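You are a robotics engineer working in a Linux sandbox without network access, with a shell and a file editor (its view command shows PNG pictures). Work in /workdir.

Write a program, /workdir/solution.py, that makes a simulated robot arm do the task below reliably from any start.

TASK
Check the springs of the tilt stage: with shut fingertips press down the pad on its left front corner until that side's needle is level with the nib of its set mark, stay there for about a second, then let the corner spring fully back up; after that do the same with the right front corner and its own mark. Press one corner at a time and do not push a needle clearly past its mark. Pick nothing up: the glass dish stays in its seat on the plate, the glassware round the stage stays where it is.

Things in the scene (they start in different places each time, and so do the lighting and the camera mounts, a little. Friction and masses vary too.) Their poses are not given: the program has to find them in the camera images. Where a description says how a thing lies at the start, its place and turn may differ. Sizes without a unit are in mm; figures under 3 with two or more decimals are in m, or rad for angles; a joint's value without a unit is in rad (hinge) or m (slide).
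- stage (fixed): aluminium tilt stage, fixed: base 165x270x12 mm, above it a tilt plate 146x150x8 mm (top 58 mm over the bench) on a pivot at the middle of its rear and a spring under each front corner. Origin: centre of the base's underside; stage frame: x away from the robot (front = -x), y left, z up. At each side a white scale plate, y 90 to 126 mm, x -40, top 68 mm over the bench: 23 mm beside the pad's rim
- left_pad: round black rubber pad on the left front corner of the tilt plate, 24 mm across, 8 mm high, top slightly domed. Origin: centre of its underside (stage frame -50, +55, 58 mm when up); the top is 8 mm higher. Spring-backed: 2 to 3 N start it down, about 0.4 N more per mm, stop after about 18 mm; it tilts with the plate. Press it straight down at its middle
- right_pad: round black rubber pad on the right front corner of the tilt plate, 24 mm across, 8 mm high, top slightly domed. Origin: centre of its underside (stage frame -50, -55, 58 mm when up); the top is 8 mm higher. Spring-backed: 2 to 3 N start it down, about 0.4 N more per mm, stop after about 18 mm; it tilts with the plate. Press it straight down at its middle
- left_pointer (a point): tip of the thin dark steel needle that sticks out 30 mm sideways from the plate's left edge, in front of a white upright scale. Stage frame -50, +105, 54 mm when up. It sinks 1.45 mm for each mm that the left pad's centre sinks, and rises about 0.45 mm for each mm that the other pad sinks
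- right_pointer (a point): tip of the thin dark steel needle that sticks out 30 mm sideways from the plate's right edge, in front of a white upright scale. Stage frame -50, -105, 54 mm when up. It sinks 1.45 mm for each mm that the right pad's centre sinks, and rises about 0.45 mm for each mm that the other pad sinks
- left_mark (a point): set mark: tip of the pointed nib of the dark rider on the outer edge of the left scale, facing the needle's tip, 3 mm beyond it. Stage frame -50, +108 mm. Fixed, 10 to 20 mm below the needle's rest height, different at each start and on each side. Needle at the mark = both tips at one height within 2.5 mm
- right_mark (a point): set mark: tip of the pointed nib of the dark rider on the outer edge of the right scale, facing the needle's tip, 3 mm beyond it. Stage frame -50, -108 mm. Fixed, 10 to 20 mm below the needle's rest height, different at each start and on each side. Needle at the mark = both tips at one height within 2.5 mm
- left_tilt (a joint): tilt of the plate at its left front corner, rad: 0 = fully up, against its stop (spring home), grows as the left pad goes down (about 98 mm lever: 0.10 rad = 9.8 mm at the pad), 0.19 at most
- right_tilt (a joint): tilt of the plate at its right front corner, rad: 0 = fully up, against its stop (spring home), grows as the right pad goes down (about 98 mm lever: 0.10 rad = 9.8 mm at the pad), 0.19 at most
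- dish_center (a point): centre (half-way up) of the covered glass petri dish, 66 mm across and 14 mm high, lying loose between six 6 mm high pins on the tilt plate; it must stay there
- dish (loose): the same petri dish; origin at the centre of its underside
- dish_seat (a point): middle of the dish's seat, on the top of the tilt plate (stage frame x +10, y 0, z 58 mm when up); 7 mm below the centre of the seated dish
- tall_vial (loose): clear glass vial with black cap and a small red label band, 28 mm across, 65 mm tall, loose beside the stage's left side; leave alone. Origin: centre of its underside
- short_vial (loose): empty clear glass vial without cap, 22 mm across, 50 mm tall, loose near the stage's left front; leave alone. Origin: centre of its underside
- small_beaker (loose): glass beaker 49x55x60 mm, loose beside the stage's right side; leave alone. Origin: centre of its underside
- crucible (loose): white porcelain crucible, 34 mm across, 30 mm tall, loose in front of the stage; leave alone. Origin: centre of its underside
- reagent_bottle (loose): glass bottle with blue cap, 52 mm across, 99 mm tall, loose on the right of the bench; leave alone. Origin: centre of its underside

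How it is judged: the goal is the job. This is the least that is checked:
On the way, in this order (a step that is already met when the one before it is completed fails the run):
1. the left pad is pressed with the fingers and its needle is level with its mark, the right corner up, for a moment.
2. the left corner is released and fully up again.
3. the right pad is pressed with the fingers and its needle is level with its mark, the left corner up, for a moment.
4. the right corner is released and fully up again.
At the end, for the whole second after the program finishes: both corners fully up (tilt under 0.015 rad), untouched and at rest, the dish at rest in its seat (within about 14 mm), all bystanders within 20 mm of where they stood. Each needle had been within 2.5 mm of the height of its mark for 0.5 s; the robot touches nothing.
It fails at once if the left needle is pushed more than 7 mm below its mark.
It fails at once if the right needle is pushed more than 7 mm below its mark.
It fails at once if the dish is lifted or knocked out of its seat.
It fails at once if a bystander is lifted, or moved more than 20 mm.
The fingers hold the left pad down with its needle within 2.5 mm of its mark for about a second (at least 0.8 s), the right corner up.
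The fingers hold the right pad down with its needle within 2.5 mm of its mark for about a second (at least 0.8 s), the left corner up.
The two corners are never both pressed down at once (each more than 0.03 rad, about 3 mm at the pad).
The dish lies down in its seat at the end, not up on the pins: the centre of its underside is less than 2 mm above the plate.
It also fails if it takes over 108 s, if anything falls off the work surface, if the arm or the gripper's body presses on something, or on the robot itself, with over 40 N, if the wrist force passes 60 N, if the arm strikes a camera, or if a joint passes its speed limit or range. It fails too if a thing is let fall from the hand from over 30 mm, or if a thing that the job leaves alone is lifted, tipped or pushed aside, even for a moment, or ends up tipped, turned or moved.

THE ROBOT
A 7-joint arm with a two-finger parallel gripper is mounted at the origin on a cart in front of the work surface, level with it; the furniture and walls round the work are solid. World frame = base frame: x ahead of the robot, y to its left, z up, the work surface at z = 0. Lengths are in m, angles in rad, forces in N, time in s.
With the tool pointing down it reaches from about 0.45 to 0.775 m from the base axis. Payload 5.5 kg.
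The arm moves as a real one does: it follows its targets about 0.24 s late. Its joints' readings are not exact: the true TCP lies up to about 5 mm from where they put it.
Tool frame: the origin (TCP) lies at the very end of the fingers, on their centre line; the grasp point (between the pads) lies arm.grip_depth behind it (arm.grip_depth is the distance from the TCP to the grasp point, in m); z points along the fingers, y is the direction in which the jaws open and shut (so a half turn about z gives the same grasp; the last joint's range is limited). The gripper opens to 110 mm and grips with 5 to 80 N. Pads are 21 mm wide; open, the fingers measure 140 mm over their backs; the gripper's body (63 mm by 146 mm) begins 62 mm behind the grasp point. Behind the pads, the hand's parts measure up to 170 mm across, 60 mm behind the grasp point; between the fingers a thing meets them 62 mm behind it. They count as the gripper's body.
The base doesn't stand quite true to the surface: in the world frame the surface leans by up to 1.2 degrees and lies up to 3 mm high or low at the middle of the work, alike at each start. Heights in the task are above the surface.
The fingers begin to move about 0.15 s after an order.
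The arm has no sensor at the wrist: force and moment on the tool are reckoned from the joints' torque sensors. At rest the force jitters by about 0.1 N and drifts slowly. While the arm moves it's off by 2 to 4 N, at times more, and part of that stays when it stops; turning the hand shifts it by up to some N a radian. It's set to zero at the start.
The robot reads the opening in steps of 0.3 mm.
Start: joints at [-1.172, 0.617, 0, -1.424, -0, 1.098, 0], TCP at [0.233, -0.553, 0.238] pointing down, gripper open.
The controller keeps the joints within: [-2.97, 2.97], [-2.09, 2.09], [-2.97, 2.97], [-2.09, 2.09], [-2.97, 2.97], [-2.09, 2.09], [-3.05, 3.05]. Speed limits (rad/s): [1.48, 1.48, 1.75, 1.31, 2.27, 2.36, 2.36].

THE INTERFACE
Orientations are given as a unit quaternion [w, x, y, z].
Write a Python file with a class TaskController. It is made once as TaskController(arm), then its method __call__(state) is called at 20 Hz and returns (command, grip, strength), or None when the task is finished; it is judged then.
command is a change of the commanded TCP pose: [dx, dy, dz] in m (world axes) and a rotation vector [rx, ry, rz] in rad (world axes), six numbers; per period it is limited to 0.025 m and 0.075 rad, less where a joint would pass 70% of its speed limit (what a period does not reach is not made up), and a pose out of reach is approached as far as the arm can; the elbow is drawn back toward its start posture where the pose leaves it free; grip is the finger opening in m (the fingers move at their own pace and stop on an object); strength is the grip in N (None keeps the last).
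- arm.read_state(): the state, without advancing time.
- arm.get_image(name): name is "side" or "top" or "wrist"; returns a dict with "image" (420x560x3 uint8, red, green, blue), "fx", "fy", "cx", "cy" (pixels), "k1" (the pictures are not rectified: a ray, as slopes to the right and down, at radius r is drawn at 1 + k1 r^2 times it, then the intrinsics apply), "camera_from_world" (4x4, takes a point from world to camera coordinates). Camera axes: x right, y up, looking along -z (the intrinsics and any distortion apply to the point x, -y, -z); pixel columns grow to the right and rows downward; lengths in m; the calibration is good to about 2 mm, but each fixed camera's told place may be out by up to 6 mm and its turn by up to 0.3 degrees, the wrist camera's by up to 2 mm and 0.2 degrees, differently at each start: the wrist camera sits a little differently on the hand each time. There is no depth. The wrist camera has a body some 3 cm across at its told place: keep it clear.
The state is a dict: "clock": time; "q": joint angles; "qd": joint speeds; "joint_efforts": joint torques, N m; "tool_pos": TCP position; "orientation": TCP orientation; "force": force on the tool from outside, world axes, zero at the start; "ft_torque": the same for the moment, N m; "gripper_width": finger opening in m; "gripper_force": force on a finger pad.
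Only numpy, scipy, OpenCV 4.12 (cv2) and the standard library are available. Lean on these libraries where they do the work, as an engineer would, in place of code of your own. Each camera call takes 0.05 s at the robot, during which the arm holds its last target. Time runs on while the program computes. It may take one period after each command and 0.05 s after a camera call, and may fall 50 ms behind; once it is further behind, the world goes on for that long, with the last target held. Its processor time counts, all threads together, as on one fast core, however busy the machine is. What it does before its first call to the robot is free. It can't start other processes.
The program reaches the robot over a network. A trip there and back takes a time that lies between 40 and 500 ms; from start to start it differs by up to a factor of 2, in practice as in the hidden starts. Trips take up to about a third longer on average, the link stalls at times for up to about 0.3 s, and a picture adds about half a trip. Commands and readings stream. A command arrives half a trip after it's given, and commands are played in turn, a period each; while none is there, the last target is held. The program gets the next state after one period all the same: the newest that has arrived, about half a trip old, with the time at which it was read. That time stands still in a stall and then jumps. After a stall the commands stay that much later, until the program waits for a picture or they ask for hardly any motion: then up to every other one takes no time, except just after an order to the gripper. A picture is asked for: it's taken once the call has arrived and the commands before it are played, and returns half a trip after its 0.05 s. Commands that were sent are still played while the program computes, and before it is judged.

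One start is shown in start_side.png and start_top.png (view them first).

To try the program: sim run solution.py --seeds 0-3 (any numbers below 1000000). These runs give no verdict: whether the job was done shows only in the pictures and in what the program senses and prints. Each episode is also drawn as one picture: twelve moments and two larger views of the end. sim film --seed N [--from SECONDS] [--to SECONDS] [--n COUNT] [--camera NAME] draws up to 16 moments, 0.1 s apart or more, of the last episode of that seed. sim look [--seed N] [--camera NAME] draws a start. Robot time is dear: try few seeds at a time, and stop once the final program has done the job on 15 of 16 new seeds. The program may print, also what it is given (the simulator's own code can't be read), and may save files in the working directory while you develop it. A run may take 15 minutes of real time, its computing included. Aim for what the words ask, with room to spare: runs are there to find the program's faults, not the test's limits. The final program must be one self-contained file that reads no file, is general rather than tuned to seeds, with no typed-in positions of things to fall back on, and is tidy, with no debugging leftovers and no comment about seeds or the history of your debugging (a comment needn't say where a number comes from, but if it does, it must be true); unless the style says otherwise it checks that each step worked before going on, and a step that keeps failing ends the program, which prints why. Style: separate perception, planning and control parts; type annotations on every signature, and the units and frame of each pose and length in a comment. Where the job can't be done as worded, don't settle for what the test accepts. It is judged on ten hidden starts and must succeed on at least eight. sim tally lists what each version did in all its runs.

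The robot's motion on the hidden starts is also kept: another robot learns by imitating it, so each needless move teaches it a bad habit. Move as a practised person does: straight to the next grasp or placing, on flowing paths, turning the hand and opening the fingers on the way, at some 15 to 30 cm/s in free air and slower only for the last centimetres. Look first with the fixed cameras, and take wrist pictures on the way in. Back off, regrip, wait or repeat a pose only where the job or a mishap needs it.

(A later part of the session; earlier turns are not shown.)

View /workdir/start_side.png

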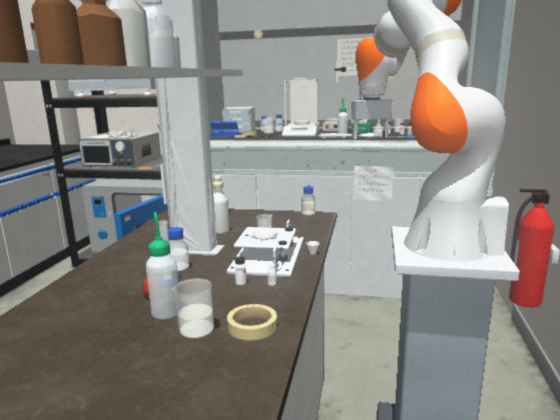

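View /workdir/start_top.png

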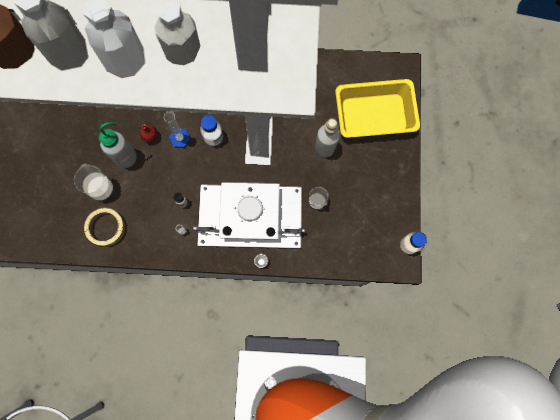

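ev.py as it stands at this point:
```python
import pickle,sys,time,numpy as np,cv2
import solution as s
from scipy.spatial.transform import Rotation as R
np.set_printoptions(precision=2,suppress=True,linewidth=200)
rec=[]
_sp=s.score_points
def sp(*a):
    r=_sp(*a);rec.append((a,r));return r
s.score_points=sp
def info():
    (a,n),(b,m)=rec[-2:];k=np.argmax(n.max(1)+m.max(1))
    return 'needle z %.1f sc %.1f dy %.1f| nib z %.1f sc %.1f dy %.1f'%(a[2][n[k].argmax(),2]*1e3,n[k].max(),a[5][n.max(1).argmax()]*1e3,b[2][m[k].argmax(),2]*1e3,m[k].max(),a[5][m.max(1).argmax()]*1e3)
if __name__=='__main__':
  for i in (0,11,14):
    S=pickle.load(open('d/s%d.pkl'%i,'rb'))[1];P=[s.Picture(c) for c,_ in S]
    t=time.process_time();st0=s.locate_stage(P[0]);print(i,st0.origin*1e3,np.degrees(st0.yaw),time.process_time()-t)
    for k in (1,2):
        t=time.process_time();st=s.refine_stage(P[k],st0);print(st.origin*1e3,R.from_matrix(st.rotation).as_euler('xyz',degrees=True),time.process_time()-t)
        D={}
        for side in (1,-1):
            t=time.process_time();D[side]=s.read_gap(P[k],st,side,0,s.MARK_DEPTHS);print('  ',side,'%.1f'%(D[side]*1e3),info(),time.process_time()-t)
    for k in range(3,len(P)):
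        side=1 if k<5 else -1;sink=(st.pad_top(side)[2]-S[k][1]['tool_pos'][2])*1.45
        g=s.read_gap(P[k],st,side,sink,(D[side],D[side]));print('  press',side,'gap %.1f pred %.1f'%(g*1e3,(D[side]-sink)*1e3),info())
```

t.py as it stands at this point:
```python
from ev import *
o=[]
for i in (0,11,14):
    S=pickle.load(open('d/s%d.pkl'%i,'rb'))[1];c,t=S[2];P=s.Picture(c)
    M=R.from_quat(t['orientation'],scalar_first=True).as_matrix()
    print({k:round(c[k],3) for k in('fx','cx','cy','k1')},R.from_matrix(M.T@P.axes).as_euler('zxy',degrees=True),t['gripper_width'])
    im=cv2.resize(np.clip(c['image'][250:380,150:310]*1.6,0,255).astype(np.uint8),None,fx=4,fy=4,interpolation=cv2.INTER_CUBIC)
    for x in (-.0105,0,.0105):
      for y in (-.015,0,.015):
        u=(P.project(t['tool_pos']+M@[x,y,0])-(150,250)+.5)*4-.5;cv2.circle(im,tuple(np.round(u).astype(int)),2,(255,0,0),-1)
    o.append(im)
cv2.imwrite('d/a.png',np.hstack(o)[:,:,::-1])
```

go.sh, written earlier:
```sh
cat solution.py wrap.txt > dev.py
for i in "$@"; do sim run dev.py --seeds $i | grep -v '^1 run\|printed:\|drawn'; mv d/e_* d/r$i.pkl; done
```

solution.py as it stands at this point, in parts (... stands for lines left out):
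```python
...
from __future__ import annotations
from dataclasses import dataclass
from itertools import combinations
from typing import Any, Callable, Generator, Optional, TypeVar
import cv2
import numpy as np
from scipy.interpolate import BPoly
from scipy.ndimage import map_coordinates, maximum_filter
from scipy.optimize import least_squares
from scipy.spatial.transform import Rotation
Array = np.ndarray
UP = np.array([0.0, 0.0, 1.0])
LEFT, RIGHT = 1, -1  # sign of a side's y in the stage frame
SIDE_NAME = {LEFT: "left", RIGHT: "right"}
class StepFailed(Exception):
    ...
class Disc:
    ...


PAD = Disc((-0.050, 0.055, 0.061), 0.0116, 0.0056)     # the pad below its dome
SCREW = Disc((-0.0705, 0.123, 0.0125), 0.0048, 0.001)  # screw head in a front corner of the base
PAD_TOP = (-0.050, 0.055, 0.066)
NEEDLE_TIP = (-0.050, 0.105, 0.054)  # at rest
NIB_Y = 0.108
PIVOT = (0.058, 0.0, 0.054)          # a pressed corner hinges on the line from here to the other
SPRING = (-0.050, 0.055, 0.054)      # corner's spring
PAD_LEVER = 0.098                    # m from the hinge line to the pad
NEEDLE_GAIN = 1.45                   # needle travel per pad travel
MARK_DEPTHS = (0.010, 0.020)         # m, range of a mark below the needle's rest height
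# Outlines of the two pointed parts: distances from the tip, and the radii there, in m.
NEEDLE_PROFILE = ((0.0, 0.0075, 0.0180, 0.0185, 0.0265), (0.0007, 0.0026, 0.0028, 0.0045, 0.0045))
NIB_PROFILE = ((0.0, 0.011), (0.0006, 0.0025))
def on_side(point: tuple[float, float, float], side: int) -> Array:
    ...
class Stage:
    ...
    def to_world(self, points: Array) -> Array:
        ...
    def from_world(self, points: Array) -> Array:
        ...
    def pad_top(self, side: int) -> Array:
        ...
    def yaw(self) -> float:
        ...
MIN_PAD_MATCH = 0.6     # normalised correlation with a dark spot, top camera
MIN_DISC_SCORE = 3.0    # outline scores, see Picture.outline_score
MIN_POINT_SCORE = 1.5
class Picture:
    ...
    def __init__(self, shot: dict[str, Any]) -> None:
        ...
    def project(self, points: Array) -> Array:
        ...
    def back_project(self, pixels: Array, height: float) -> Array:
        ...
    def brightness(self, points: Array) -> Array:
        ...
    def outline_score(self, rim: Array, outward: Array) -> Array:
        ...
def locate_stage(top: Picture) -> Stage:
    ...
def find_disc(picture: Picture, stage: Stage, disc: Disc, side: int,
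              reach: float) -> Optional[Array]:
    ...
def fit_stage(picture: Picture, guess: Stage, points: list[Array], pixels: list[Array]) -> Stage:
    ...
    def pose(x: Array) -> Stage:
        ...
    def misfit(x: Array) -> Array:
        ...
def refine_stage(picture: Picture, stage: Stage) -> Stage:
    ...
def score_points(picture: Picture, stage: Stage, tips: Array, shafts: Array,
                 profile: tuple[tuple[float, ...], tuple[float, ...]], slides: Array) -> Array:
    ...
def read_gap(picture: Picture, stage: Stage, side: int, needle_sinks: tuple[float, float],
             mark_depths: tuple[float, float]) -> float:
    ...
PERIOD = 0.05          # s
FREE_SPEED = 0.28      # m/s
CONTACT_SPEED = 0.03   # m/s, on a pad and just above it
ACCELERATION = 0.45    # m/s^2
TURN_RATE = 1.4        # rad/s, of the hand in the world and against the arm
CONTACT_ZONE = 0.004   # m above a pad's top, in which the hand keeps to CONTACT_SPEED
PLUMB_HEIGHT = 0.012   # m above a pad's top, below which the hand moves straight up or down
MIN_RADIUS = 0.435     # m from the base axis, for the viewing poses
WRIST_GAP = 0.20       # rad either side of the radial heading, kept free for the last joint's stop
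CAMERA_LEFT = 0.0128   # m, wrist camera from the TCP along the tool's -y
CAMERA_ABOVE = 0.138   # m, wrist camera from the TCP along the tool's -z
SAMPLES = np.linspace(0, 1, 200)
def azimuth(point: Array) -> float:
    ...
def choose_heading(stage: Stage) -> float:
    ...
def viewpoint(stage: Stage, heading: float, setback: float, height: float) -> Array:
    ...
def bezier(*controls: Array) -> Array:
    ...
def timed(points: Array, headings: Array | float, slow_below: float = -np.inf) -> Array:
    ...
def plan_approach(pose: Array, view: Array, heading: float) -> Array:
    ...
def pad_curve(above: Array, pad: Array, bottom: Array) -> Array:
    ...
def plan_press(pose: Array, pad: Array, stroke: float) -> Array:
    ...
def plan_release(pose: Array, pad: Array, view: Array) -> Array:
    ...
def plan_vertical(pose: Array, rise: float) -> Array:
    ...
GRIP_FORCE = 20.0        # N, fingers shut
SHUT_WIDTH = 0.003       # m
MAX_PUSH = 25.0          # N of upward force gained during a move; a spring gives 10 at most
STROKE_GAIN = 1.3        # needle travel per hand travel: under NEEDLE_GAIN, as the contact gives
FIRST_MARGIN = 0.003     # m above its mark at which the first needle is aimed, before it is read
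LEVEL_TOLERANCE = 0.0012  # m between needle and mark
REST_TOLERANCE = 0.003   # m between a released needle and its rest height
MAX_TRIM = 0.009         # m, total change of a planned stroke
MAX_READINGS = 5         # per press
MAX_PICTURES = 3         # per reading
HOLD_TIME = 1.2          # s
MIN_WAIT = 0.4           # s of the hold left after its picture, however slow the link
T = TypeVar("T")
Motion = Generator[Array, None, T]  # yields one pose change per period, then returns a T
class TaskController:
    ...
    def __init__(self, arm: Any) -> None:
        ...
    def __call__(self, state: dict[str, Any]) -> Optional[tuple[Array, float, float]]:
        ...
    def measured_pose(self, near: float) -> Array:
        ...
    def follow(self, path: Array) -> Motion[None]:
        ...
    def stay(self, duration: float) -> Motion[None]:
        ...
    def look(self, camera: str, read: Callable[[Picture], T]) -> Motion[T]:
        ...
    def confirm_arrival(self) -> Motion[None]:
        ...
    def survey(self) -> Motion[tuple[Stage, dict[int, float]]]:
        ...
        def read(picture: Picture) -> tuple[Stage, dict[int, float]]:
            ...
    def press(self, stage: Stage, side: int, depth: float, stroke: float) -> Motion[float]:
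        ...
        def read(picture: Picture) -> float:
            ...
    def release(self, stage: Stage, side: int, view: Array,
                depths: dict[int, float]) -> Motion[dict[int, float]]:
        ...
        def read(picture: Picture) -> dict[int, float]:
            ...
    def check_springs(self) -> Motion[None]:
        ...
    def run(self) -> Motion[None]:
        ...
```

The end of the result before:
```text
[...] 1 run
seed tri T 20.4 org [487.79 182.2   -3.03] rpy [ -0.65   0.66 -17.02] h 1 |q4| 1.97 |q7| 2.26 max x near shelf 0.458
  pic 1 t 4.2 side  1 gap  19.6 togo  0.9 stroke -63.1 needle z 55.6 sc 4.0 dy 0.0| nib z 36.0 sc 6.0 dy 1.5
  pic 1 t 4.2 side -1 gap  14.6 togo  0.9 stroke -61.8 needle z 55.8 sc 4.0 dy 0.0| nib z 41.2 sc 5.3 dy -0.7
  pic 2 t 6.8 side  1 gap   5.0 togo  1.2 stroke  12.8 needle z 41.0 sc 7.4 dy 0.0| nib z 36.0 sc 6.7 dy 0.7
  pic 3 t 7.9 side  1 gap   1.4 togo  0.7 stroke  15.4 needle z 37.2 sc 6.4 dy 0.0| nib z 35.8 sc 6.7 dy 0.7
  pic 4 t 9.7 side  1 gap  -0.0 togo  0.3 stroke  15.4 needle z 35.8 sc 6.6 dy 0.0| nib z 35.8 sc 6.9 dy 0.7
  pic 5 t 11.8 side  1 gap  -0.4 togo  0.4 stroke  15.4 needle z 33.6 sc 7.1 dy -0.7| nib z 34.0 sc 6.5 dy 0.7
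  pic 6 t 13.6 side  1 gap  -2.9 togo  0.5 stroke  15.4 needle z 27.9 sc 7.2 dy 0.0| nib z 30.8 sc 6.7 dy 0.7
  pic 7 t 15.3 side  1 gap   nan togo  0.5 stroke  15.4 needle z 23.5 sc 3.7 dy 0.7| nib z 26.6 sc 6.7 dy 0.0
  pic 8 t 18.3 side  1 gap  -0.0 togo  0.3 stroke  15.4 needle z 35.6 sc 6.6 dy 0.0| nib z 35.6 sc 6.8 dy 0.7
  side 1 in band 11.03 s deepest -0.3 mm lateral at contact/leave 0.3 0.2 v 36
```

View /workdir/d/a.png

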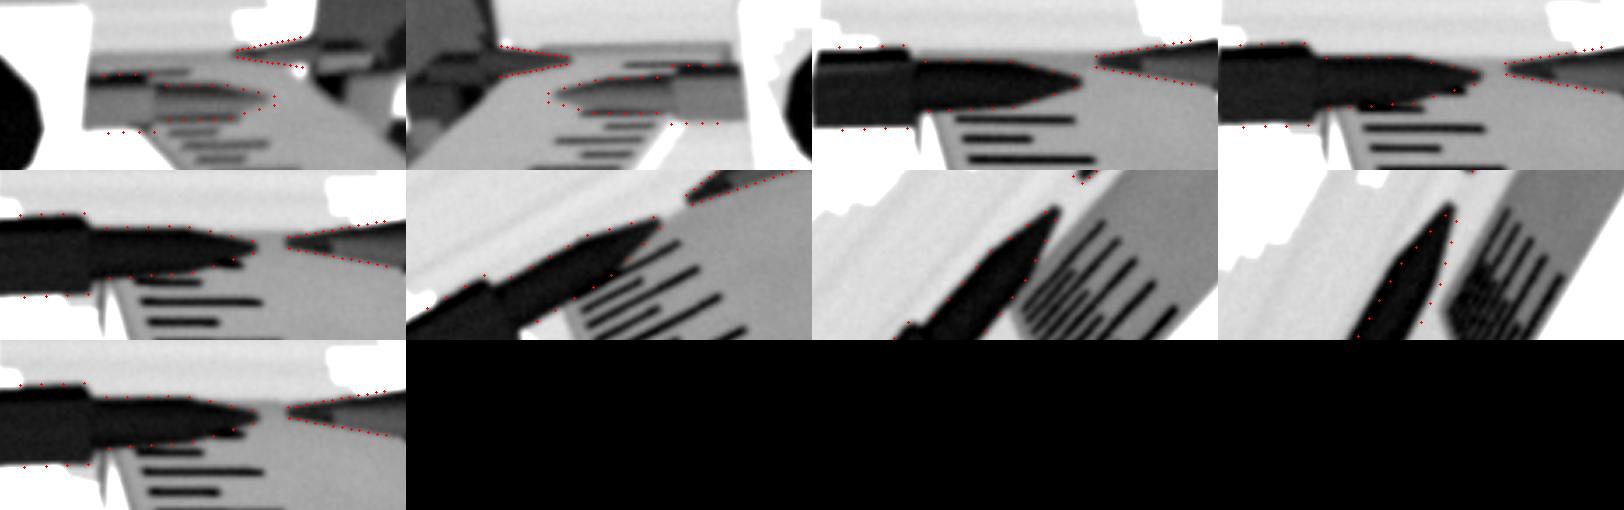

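```bash
cd /workdir; cat > t.py <<'E'
from ev import *
log,shots,gaps=pickle.load(open('d/rtri.pkl','rb'));st=s.Stage(*gaps[0][1:3])
piv=np.array(s.PIVOT);h=s.on_side(s.SPRING,-1)-piv;T=R.from_rotvec(.0183/1.45/.098*h/np.linalg.norm(h))
tip=piv+T.apply(np.array(s.NEEDLE_TIP)-piv);nib=np.array([-.05,.108,tip[2]]);print(tip*1e3)
dx=np.arange(-.004,.004,.00002);D=np.outer(dx,[1,0,0]);sl=np.linspace(-.002,.002,17)
for prof in (s.NEEDLE_PROFILE,((0,.0075),(.0007,.0026))):
  A=[]
  for k in range(4,9):
    P=s.Picture(shots[k][0]);c=st.from_world(P.position)
    a=s.score_points(P,st,tip+D,np.tile(T.apply([0,-1,0]),(len(dx),1)),prof,sl);b=s.score_points(P,st,nib+D,np.tile([0,1.,0],(len(dx),1)),s.NIB_PROFILE,sl)
    xa,xb=dx[a.max(0).argmax()],dx[b.max(0).argmax()];A.append([(tip[0]-c[0])/(c[2]-tip[2]),xa*1e3,xb*1e3,(xa-xb)*1e3])
  A=np.array(A);print(A);print('needle above nib mm, x error mm',np.polyfit(A[:,0],A[:,3],1))
E
python3 t.py
```

```text
[-49.46 103.95  35.69]
[[ 0.45  0.06  0.    0.06]
 [ 0.35 -0.44 -0.6   0.16]
 [ 0.23 -1.06 -1.04 -0.02]
 [ 0.14 -1.42 -1.22 -0.2 ]
 [ 0.45 -0.04 -0.1   0.06]]
needle above nib mm, x error mm [ 0.77 -0.24]
[[ 0.45  0.14  0.    0.14]
 [ 0.35 -0.5  -0.6   0.1 ]
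 [ 0.23 -1.1  -1.04 -0.06]
 [ 0.14 -1.38 -1.22 -0.16]
 [ 0.45  0.04 -0.1   0.14]]
needle above nib mm, x error mm [ 0.98 -0.29]
```

```bash
cd /workdir; sed -i 's/^PIVOT = (0.058, 0.0, 0.054)/PIVOT = (0.058, 0.0, 0.050)/; s/^SPRING = (-0.050, 0.055, 0.054)/SPRING = (-0.050, 0.055, 0.050)/' solution.py; rm d/r*.pkl; bash go.sh 1 3 10 21 22 23; python3 an.py 1 3 10 21 22 23
```

View /workdir/d/a.png

```text
seed 1: ran (17.57 s)
  peaks (forces smoothed over 0.04 s; joint_speed as a share of its limit): {'wrist_N': 11.62, 'joint_speed': 0.33}
    left needle held -0.1 mm from its mark
    left corner is back up
    right needle held -1.0 mm from its mark
    right corner is back up
seed 3: ran (19.87 s)
  peaks (forces smoothed over 0.04 s; joint_speed as a share of its limit): {'wrist_N': 11.21, 'joint_speed': 0.36}
    left needle held -0.1 mm from its mark
    left corner is back up
    right needle held -0.2 mm from its mark
    right corner is back up
seed 10: ran (16.99 s)
  peaks (forces smoothed over 0.04 s; joint_speed as a share of its limit): {'wrist_N': 9.75, 'joint_speed': 0.35}
    left needle held +0.1 mm from its mark
    left corner is back up
    right needle held +0.7 mm from its mark
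    right corner is back up
seed 21: ran (19.46 s)
  peaks (forces smoothed over 0.04 s; joint_speed as a share of its limit): {'wrist_N': 10.92, 'joint_speed': 0.33}
    left needle held -0.0 mm from its mark
    left corner is back up
    right needle held -0.0 mm from its mark
    right corner is back up
seed 22: ran (16.07 s)
  peaks (forces smoothed over 0.04 s; joint_speed as a share of its limit): {'wrist_N': 10.12, 'joint_speed': 0.56}
    left needle held +0.1 mm from its mark
    left corner is back up
    right needle held -0.8 mm from its mark
    right corner is back up
seed 23: ran (17.17 s)
  peaks (forces smoothed over 0.04 s; joint_speed as a share of its limit): {'wrist_N': 11.22, 'joint_speed': 0.31}
    left needle held +0.8 mm from its mark
    left corner is back up
    right needle held -0.8 mm from its mark
    right corner is back up
seed 1 T 15.5 org [517.03 153.43  -2.24] rpy [-0.48  0.85 14.44] h -14 |q4| 1.92 |q7| 2.87 max x near shelf 0.483
  pic 1 t 4.2 side  1 gap  12.4 togo  1.0 stroke -62.0 needle z 55.0 sc 4.3 dy -1.5| nib z 42.6 sc 3.1 dy 0.7
  pic 1 t 4.2 side -1 gap  21.4 togo  1.0 stroke -61.0 needle z 56.8 sc 4.1 dy 0.0| nib z 35.4 sc 4.4 dy 0.0
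  pic 2 t 6.4 side  1 gap   6.6 togo  1.1 stroke   7.2 needle z 49.8 sc 5.4 dy 0.0| nib z 43.2 sc 5.9 dy 1.5
  pic 3 t 7.4 side  1 gap   1.0 togo  0.8 stroke  11.2 needle z 44.2 sc 5.6 dy -0.7| nib z 43.2 sc 6.6 dy 1.5
  pic 4 t 9.8 side  1 gap  11.8 togo -0.7 stroke -35.5 needle z 55.4 sc 5.1 dy 0.0| nib z 43.6 sc 5.3 dy 0.7
  pic 4 t 9.8 side -1 gap  19.6 togo -0.7 stroke -34.5 needle z 55.6 sc 3.5 dy 1.5| nib z 36.0 sc 4.4 dy 2.3
  pic 5 t 12.1 side -1 gap   3.8 togo  1.2 stroke  17.1 needle z 41.5 sc 3.4 dy 3.0| nib z 37.8 sc 5.6 dy 2.3
  pic 6 t 13.1 side -1 gap  -0.2 togo  0.5 stroke  18.8 needle z 37.5 sc 4.1 dy 3.0| nib z 37.8 sc 5.7 dy 2.3
  pic 7 t 15.5 side -1 gap  19.2 togo -3.9 stroke -35.0 needle z 56.8 sc 3.4 dy 2.3| nib z 37.6 sc 3.8 dy 3.0
  side 1 in band 1.04 s deepest -0.1 mm lateral at contact/leave 0.3 0.0 v 17
  side -1 in band 2.06 s deepest -0.9 mm lateral at contact/leave 0.2 0.1 v 34
seed 3 T 17.6 org [502.21  85.93  -1.27] rpy [-0.76  0.98  1.87] h -10 |q4| 2.00 |q7| 2.80 max x near shelf 0.455
  pic 2 t 5.1 side  1 gap  16.2 togo  0.1 stroke -61.2 needle z 55.6 sc 4.3 dy -0.7| nib z 39.4 sc 4.3 dy 0.0
  pic 2 t 5.1 side -1 gap  19.0 togo  0.1 stroke -59.7 needle z 55.0 sc 5.4 dy 0.7| nib z 36.0 sc 5.6 dy -0.7
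  pic 3 t 7.5 side  1 gap   6.2 togo  1.1 stroke  10.2 needle z 45.6 sc 6.5 dy 0.0| nib z 39.4 sc 7.1 dy 0.7
  pic 4 t 8.8 side  1 gap   0.8 togo  0.6 stroke  13.8 needle z 40.4 sc 6.8 dy 0.0| nib z 39.6 sc 7.2 dy 1.5
  pic 5 t 11.4 side  1 gap  15.0 togo -0.7 stroke -35.7 needle z 54.4 sc 4.9 dy 0.0| nib z 39.4 sc 5.1 dy 0.0
  pic 5 t 11.4 side -1 gap  18.6 togo -0.7 stroke -34.3 needle z 54.4 sc 5.9 dy 0.7| nib z 35.8 sc 6.0 dy 0.0
  pic 6 t 13.9 side -1 gap   3.8 togo  1.6 stroke  16.5 needle z 41.0 sc 5.8 dy 2.3| nib z 37.2 sc 6.7 dy 1.5
  pic 7 t 15.1 side -1 gap   0.4 togo  0.4 stroke  17.8 needle z 37.6 sc 5.2 dy 2.3| nib z 37.2 sc 6.7 dy 1.5
  pic 8 t 17.6 side -1 gap  18.6 togo -4.0 stroke -35.0 needle z 55.0 sc 5.3 dy 1.5| nib z 36.4 sc 5.9 dy 0.7
  side 1 in band 1.15 s deepest -0.0 mm lateral at contact/leave 0.4 0.0 v 17
  side -1 in band 2.34 s deepest -0.2 mm lateral at contact/leave 0.3 0.1 v 35
seed 10 T 14.7 org [526.17  30.    -2.57] rpy [ -0.72   0.73 -12.92] h 0 |q4| 1.94 |q7| 2.82 max x near shelf 0.491
  pic 1 t 4.2 side  1 gap  13.6 togo  1.6 stroke -62.6 needle z 55.2 sc 4.7 dy -0.7| nib z 41.6 sc 5.7 dy 0.0
  pic 1 t 4.2 side -1 gap  11.4 togo  1.6 stroke -61.3 needle z 55.8 sc 4.0 dy 0.7| nib z 44.4 sc 4.3 dy 0.7
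  pic 2 t 6.5 side  1 gap   5.0 togo  1.2 stroke   8.2 needle z 46.8 sc 6.5 dy 0.0| nib z 41.8 sc 6.9 dy 1.5
  pic 3 t 7.7 side  1 gap   1.0 togo  0.7 stroke  10.8 needle z 42.8 sc 5.9 dy 0.0| nib z 41.8 sc 6.9 dy 1.5
  pic 4 t 10.3 side  1 gap  13.0 togo -0.6 stroke -35.7 needle z 55.0 sc 5.5 dy 0.0| nib z 42.0 sc 5.3 dy 0.0
  pic 4 t 10.3 side -1 gap  10.0 togo -0.6 stroke -34.3 needle z 54.6 sc 4.1 dy 0.7| nib z 44.6 sc 4.1 dy 1.5
  pic 5 t 12.5 side -1 gap   2.8 togo  1.6 stroke   8.6 needle z 48.6 sc 5.5 dy 2.3| nib z 45.8 sc 6.1 dy 1.5
  pic 6 t 14.7 side -1 gap   9.4 togo -5.7 stroke -35.0 needle z 54.6 sc 4.9 dy 2.3| nib z 45.2 sc 4.8 dy 1.5
  side 1 in band 1.13 s deepest 0.2 mm lateral at contact/leave 0.4 0.0 v 21
  side -1 in band 1.09 s deepest 0.7 mm lateral at contact/leave 0.4 0.0 v 17
seed 21 T 17.0 org [501.47  54.81  -1.35] rpy [ -0.69   0.83 -15.07] h 0 |q4| 2.01 |q7| 2.70 max x near shelf 0.469
  pic 1 t 4.2 side  1 gap  15.4 togo  1.1 stroke -61.3 needle z 54.2 sc 4.2 dy -0.7| nib z 38.8 sc 2.5 dy -3.0
  pic 1 t 4.2 side -1 gap  10.0 togo  1.1 stroke -60.0 needle z 52.6 sc 2.3 dy 1.5| nib z 42.6 sc 3.0 dy 2.3
  pic 2 t 6.7 side  1 gap   7.8 togo  1.1 stroke   9.5 needle z 46.4 sc 5.7 dy 0.0| nib z 38.6 sc 5.5 dy 0.7
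  pic 3 t 8.2 side  1 gap   1.2 togo  0.9 stroke  14.4 needle z 40.0 sc 6.3 dy 0.0| nib z 38.8 sc 5.6 dy 0.7
  pic 4 t 10.9 side  1 gap  15.2 togo -0.7 stroke -35.7 needle z 54.2 sc 4.6 dy 0.0| nib z 39.0 sc 5.8 dy 1.5
  pic 4 t 10.9 side -1 gap  10.4 togo -0.7 stroke -34.3 needle z 52.6 sc 2.3 dy 2.3| nib z 42.2 sc 2.7 dy -2.3
  pic 5 t 13.3 side -1 gap   4.0 togo  1.1 stroke  10.7 needle z 47.4 sc 5.8 dy 1.5| nib z 43.4 sc 3.8 dy -3.0
  pic 6 t 14.6 side -1 gap   0.6 togo  0.5 stroke  12.6 needle z 44.0 sc 4.6 dy 1.5| nib z 43.4 sc 3.6 dy -3.0
  pic 7 t 17.0 side -1 gap  12.0 togo -4.1 stroke -35.0 needle z 54.8 sc 4.1 dy 1.5| nib z 42.8 sc 2.9 dy -2.3
  side 1 in band 1.19 s deepest 0.1 mm lateral at contact/leave 0.4 0.1 v 21
  side -1 in band 2.43 s deepest -0.1 mm lateral at contact/leave 0.5 0.1 v 20
seed 22 T 13.9 org [495.41 -34.82  -1.98] rpy [-0.18  1.08  4.41] h 9 |q4| 2.01 |q7| 2.82 max x near shelf 0.451
  pic 1 t 3.4 side  1 gap  12.8 togo  1.9 stroke -61.2 needle z 56.0 sc 2.3 dy 1.5| nib z 43.2 sc 2.8 dy -1.5
  pic 1 t 3.4 side -1 gap  15.2 togo  1.9 stroke -60.9 needle z 55.6 sc 3.6 dy 0.7| nib z 40.4 sc 4.3 dy -0.7
  pic 2 t 5.6 side  1 gap   4.6 togo  1.2 stroke   7.5 needle z 47.0 sc 4.9 dy -0.7| nib z 42.4 sc 5.1 dy 0.0
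  pic 3 t 6.8 side  1 gap   1.0 togo  0.7 stroke   9.9 needle z 43.6 sc 5.6 dy -0.7| nib z 42.6 sc 5.4 dy 0.0
  pic 4 t 9.4 side  1 gap  10.8 togo -0.7 stroke -35.2 needle z 53.2 sc 2.5 dy 0.0| nib z 42.4 sc 2.9 dy -2.3
  pic 4 t 9.4 side -1 gap  14.4 togo -0.7 stroke -34.8 needle z 54.4 sc 4.1 dy 0.7| nib z 40.0 sc 4.8 dy 0.0
  pic 5 t 11.7 side -1 gap   1.2 togo  1.5 stroke  12.7 needle z 43.6 sc 5.6 dy 1.5| nib z 42.4 sc 5.6 dy 0.0
  pic 6 t 13.9 side -1 gap  13.8 togo -3.8 stroke -35.0 needle z 55.4 sc 4.2 dy 1.5| nib z 41.6 sc 5.2 dy -0.7
  side 1 in band 1.11 s deepest 0.1 mm lateral at contact/leave 0.3 0.0 v 28
  side -1 in band 1.16 s deepest -0.7 mm lateral at contact/leave 0.2 0.1 v 33
seed 23 T 15.1 org [504.64 152.99  -0.54] rpy [ -0.74   0.66 -14.3 ] h 1 |q4| 1.96 |q7| 2.57 max x near shelf 0.471
  pic 1 t 4.2 side  1 gap  17.4 togo  1.0 stroke -60.7 needle z 54.0 sc 2.5 dy 0.7| nib z 36.6 sc 6.0 dy 0.0
  pic 1 t 4.2 side -1 gap  16.8 togo  1.0 stroke -59.3 needle z 56.2 sc 2.8 dy -1.5| nib z 39.4 sc 5.4 dy -0.7
  pic 2 t 6.5 side  1 gap   9.6 togo  1.2 stroke  11.1 needle z 45.0 sc 4.5 dy 1.5| nib z 35.4 sc 6.9 dy 0.7
  pic 3 t 7.7 side  1 gap   2.0 togo  0.9 stroke  17.3 needle z 37.2 sc 4.6 dy 1.5| nib z 35.2 sc 6.3 dy 0.7
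  pic 4 t 10.3 side  1 gap  17.4 togo -0.7 stroke -35.7 needle z 53.4 sc 3.5 dy 0.7| nib z 36.0 sc 6.4 dy 1.5
  pic 4 t 10.3 side -1 gap  15.4 togo -0.7 stroke -34.3 needle z 53.4 sc 4.8 dy 0.0| nib z 38.0 sc 5.5 dy 0.0
  pic 5 t 12.6 side -1 gap  -0.2 togo  0.5 stroke  16.4 needle z 39.8 sc 6.1 dy 1.5| nib z 40.0 sc 5.9 dy 0.7
  pic 6 t 15.1 side -1 gap  14.6 togo -4.0 stroke -35.0 needle z 54.0 sc 3.4 dy 1.5| nib z 39.4 sc 5.9 dy 0.0
  side 1 in band 1.01 s deepest 1.0 mm lateral at contact/leave 0.2 0.1 v 21
  side -1 in band 1.10 s deepest -0.9 mm lateral at contact/leave 0.3 0.0 v 34
```

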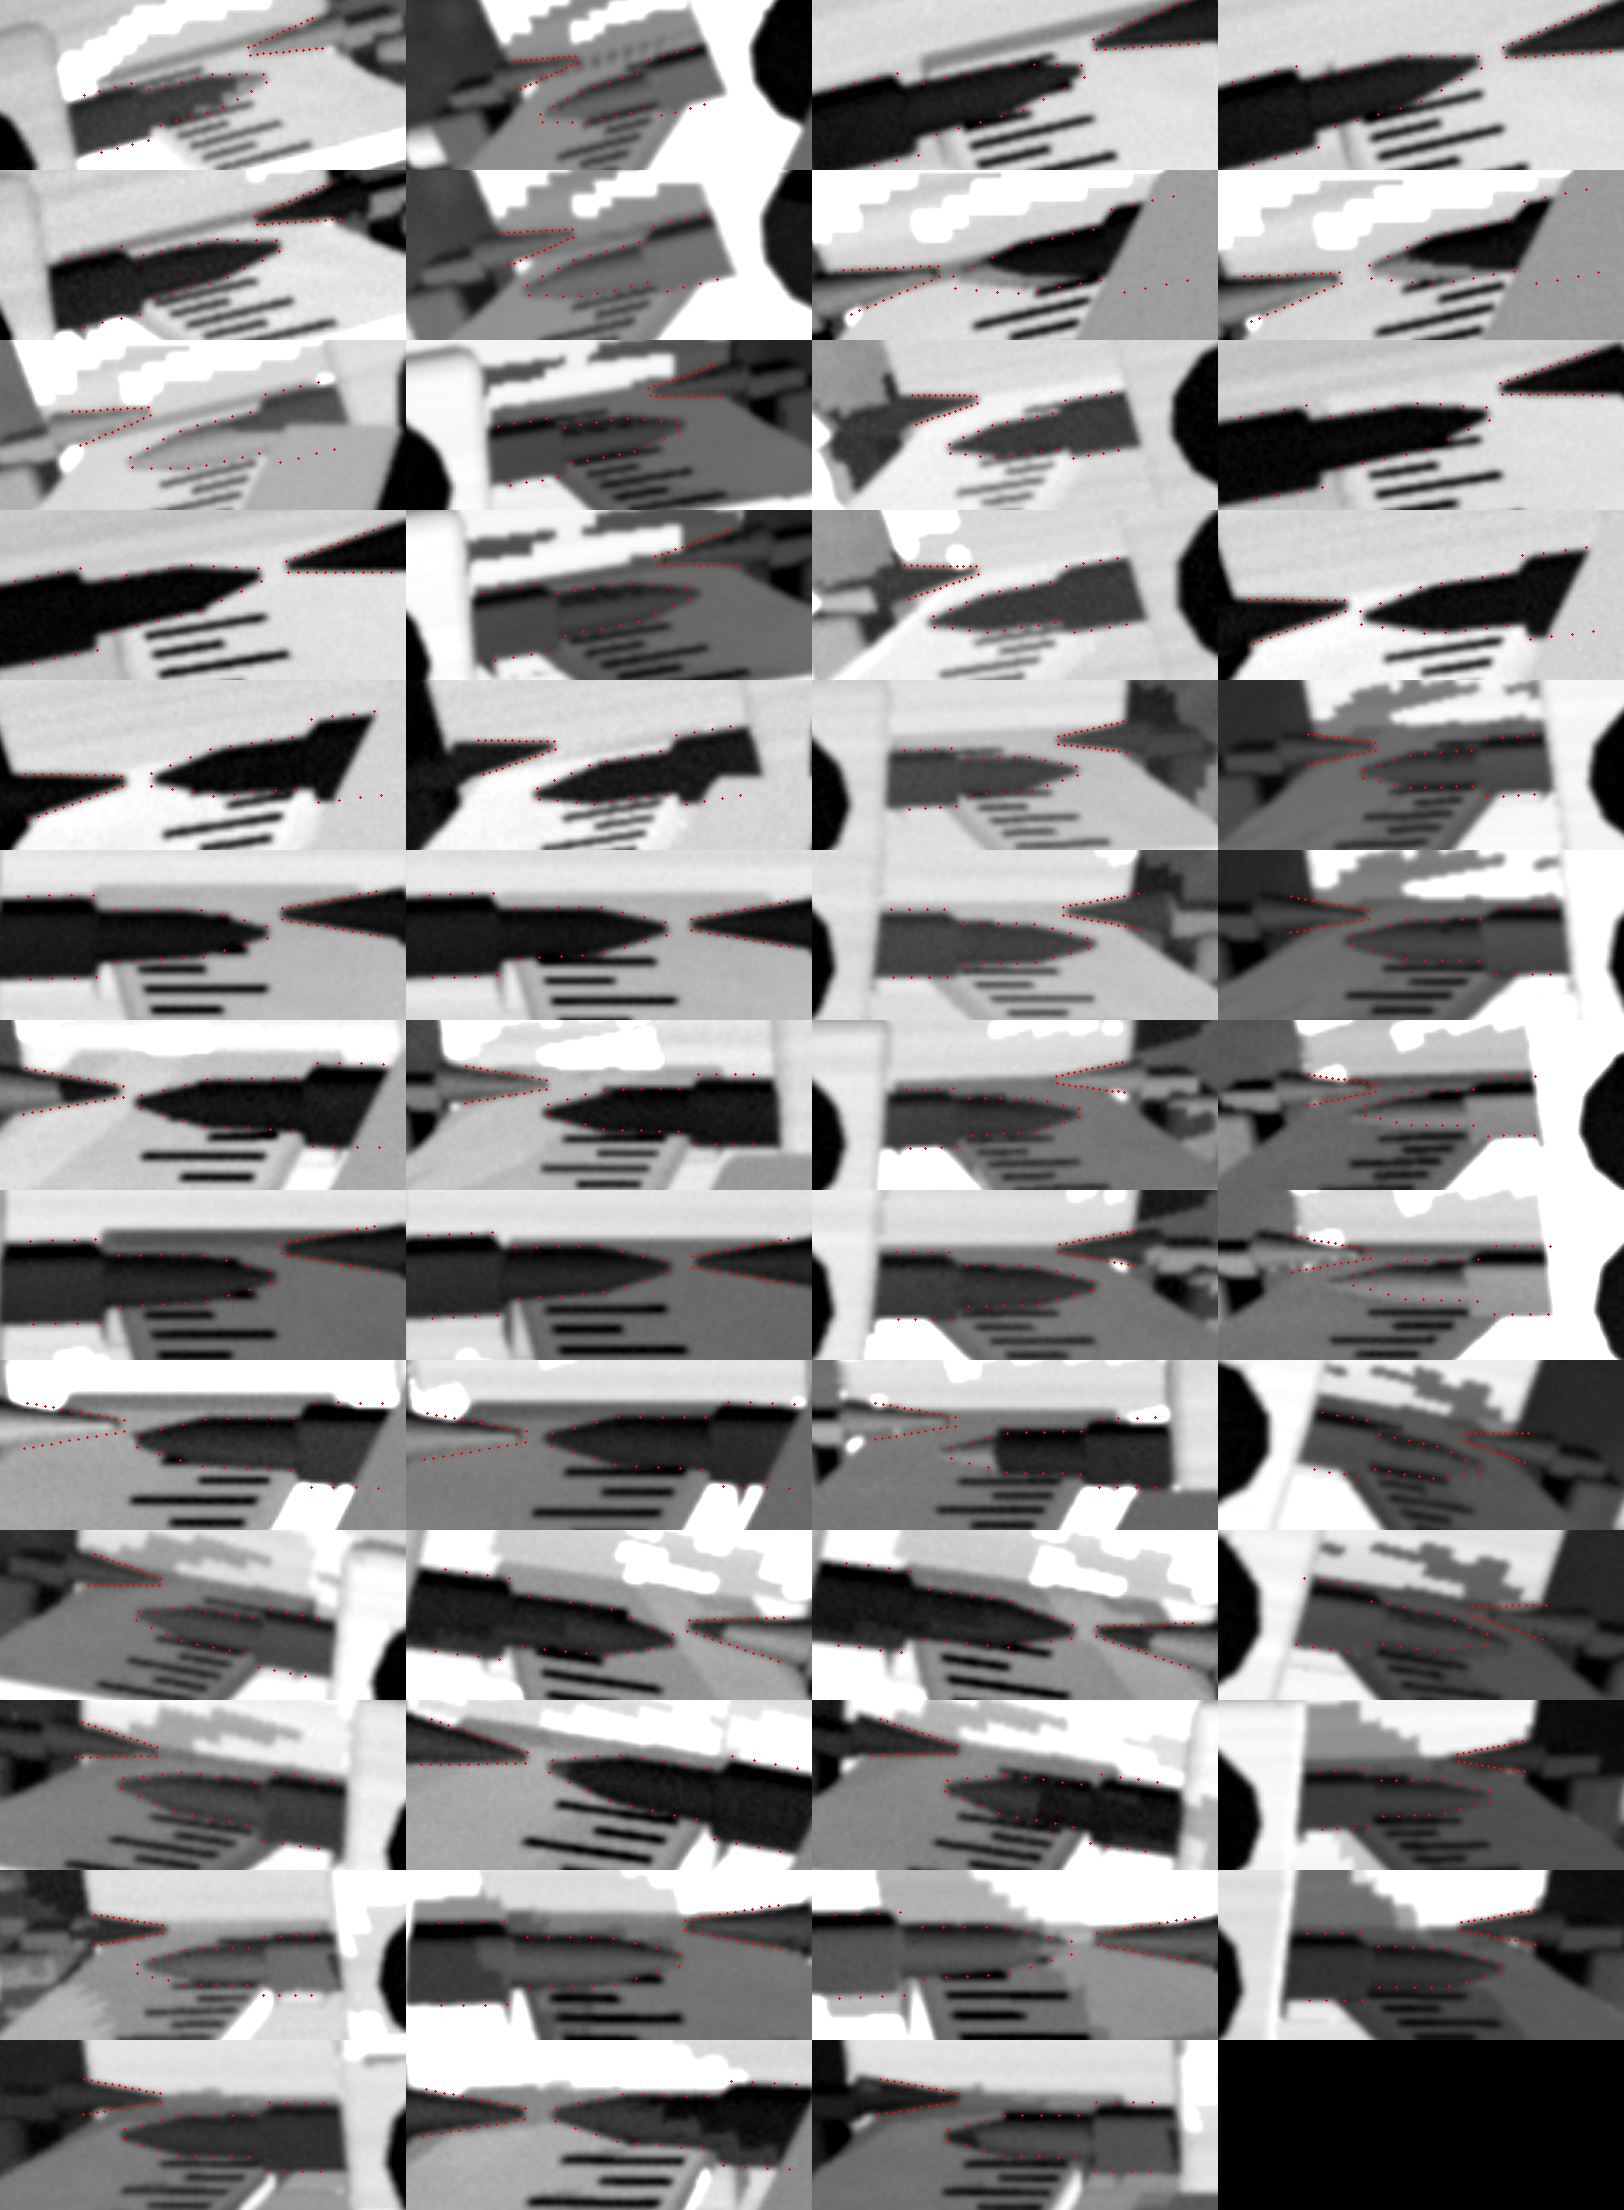

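```bash
cd /workdir; cat > t.py <<'E'
from ev import *
o=[]
for i,k,side in ((21,1,-1),(21,6,-1),(22,1,1),(22,4,1),(1,5,-1),(23,3,1),(3,4,1)):
    log,shots,gaps=pickle.load(open('d/r%d.pkl'%i,'rb'));st=s.Stage(*gaps[0][1:3]);P=s.Picture(shots[k][0])
    u=P.project(st.to_world(np.array([-.05,side*.1,.045]))).astype(int);I=shots[k][0]['image'].astype(np.float32)
    c=I[u[1]-25:u[1]+25,max(u[0]-55,0):][:,:110];z=lambda a:cv2.resize(np.clip(a,0,255).astype(np.uint8),(550,250),interpolation=cv2.INTER_CUBIC)
    b=cv2.GaussianBlur(c,(0,0),.7);m=np.median(c)
    ch=lambda a:np.dstack([128+(a-np.median(a))*900]*3)
    o+=[z(c[:,:,::-1]*130/m),z(ch(np.log(b[...,1]/b[...,2]))),z(ch(np.log((b[...,0]+b[...,1])/b[...,2])))]
cv2.imwrite('d/a.png',np.vstack([np.hstack(o[i:i+3]) for i in range(0,len(o),3)]))
log,shots,gaps=pickle.load(open('d/r3.pkl','rb'));r=s.locate_stage(s.Picture(shots[0][0]));P=s.Picture(shots[1][0])
print(r,P.position,s.Picture(shots[2][0]).position)
for Q in (P,s.Picture(shots[2][0])): print([s.find_disc(Q,r,s.PAD,sd,.018) for sd in (1,-1)])
cv2.imwrite('d/b.png',np.hstack([shots[1][0]['image'],shots[2][0]['image']])[:,:,::-1])
try: s.refine_stage(P,r)
except Exception as e: print(e)
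E
python3 t.py
```

View /workdir/d/a.png

View /workdir/d/b.png

```text
Stage(rotation=array([[ 1.  , -0.06,  0.  ],
       [ 0.06,  1.  ,  0.  ],
       [ 0.  ,  0.  ,  1.  ]]), origin=array([ 0.5 ,  0.09, -0.  ])) [0.37 0.09 0.27] [0.37 0.09 0.26]
[array([410.78, 238.68]), None]
[array([396.6 , 251.25]), array([188.04, 285.5 ])]
the wrist camera does not show the right pad
```

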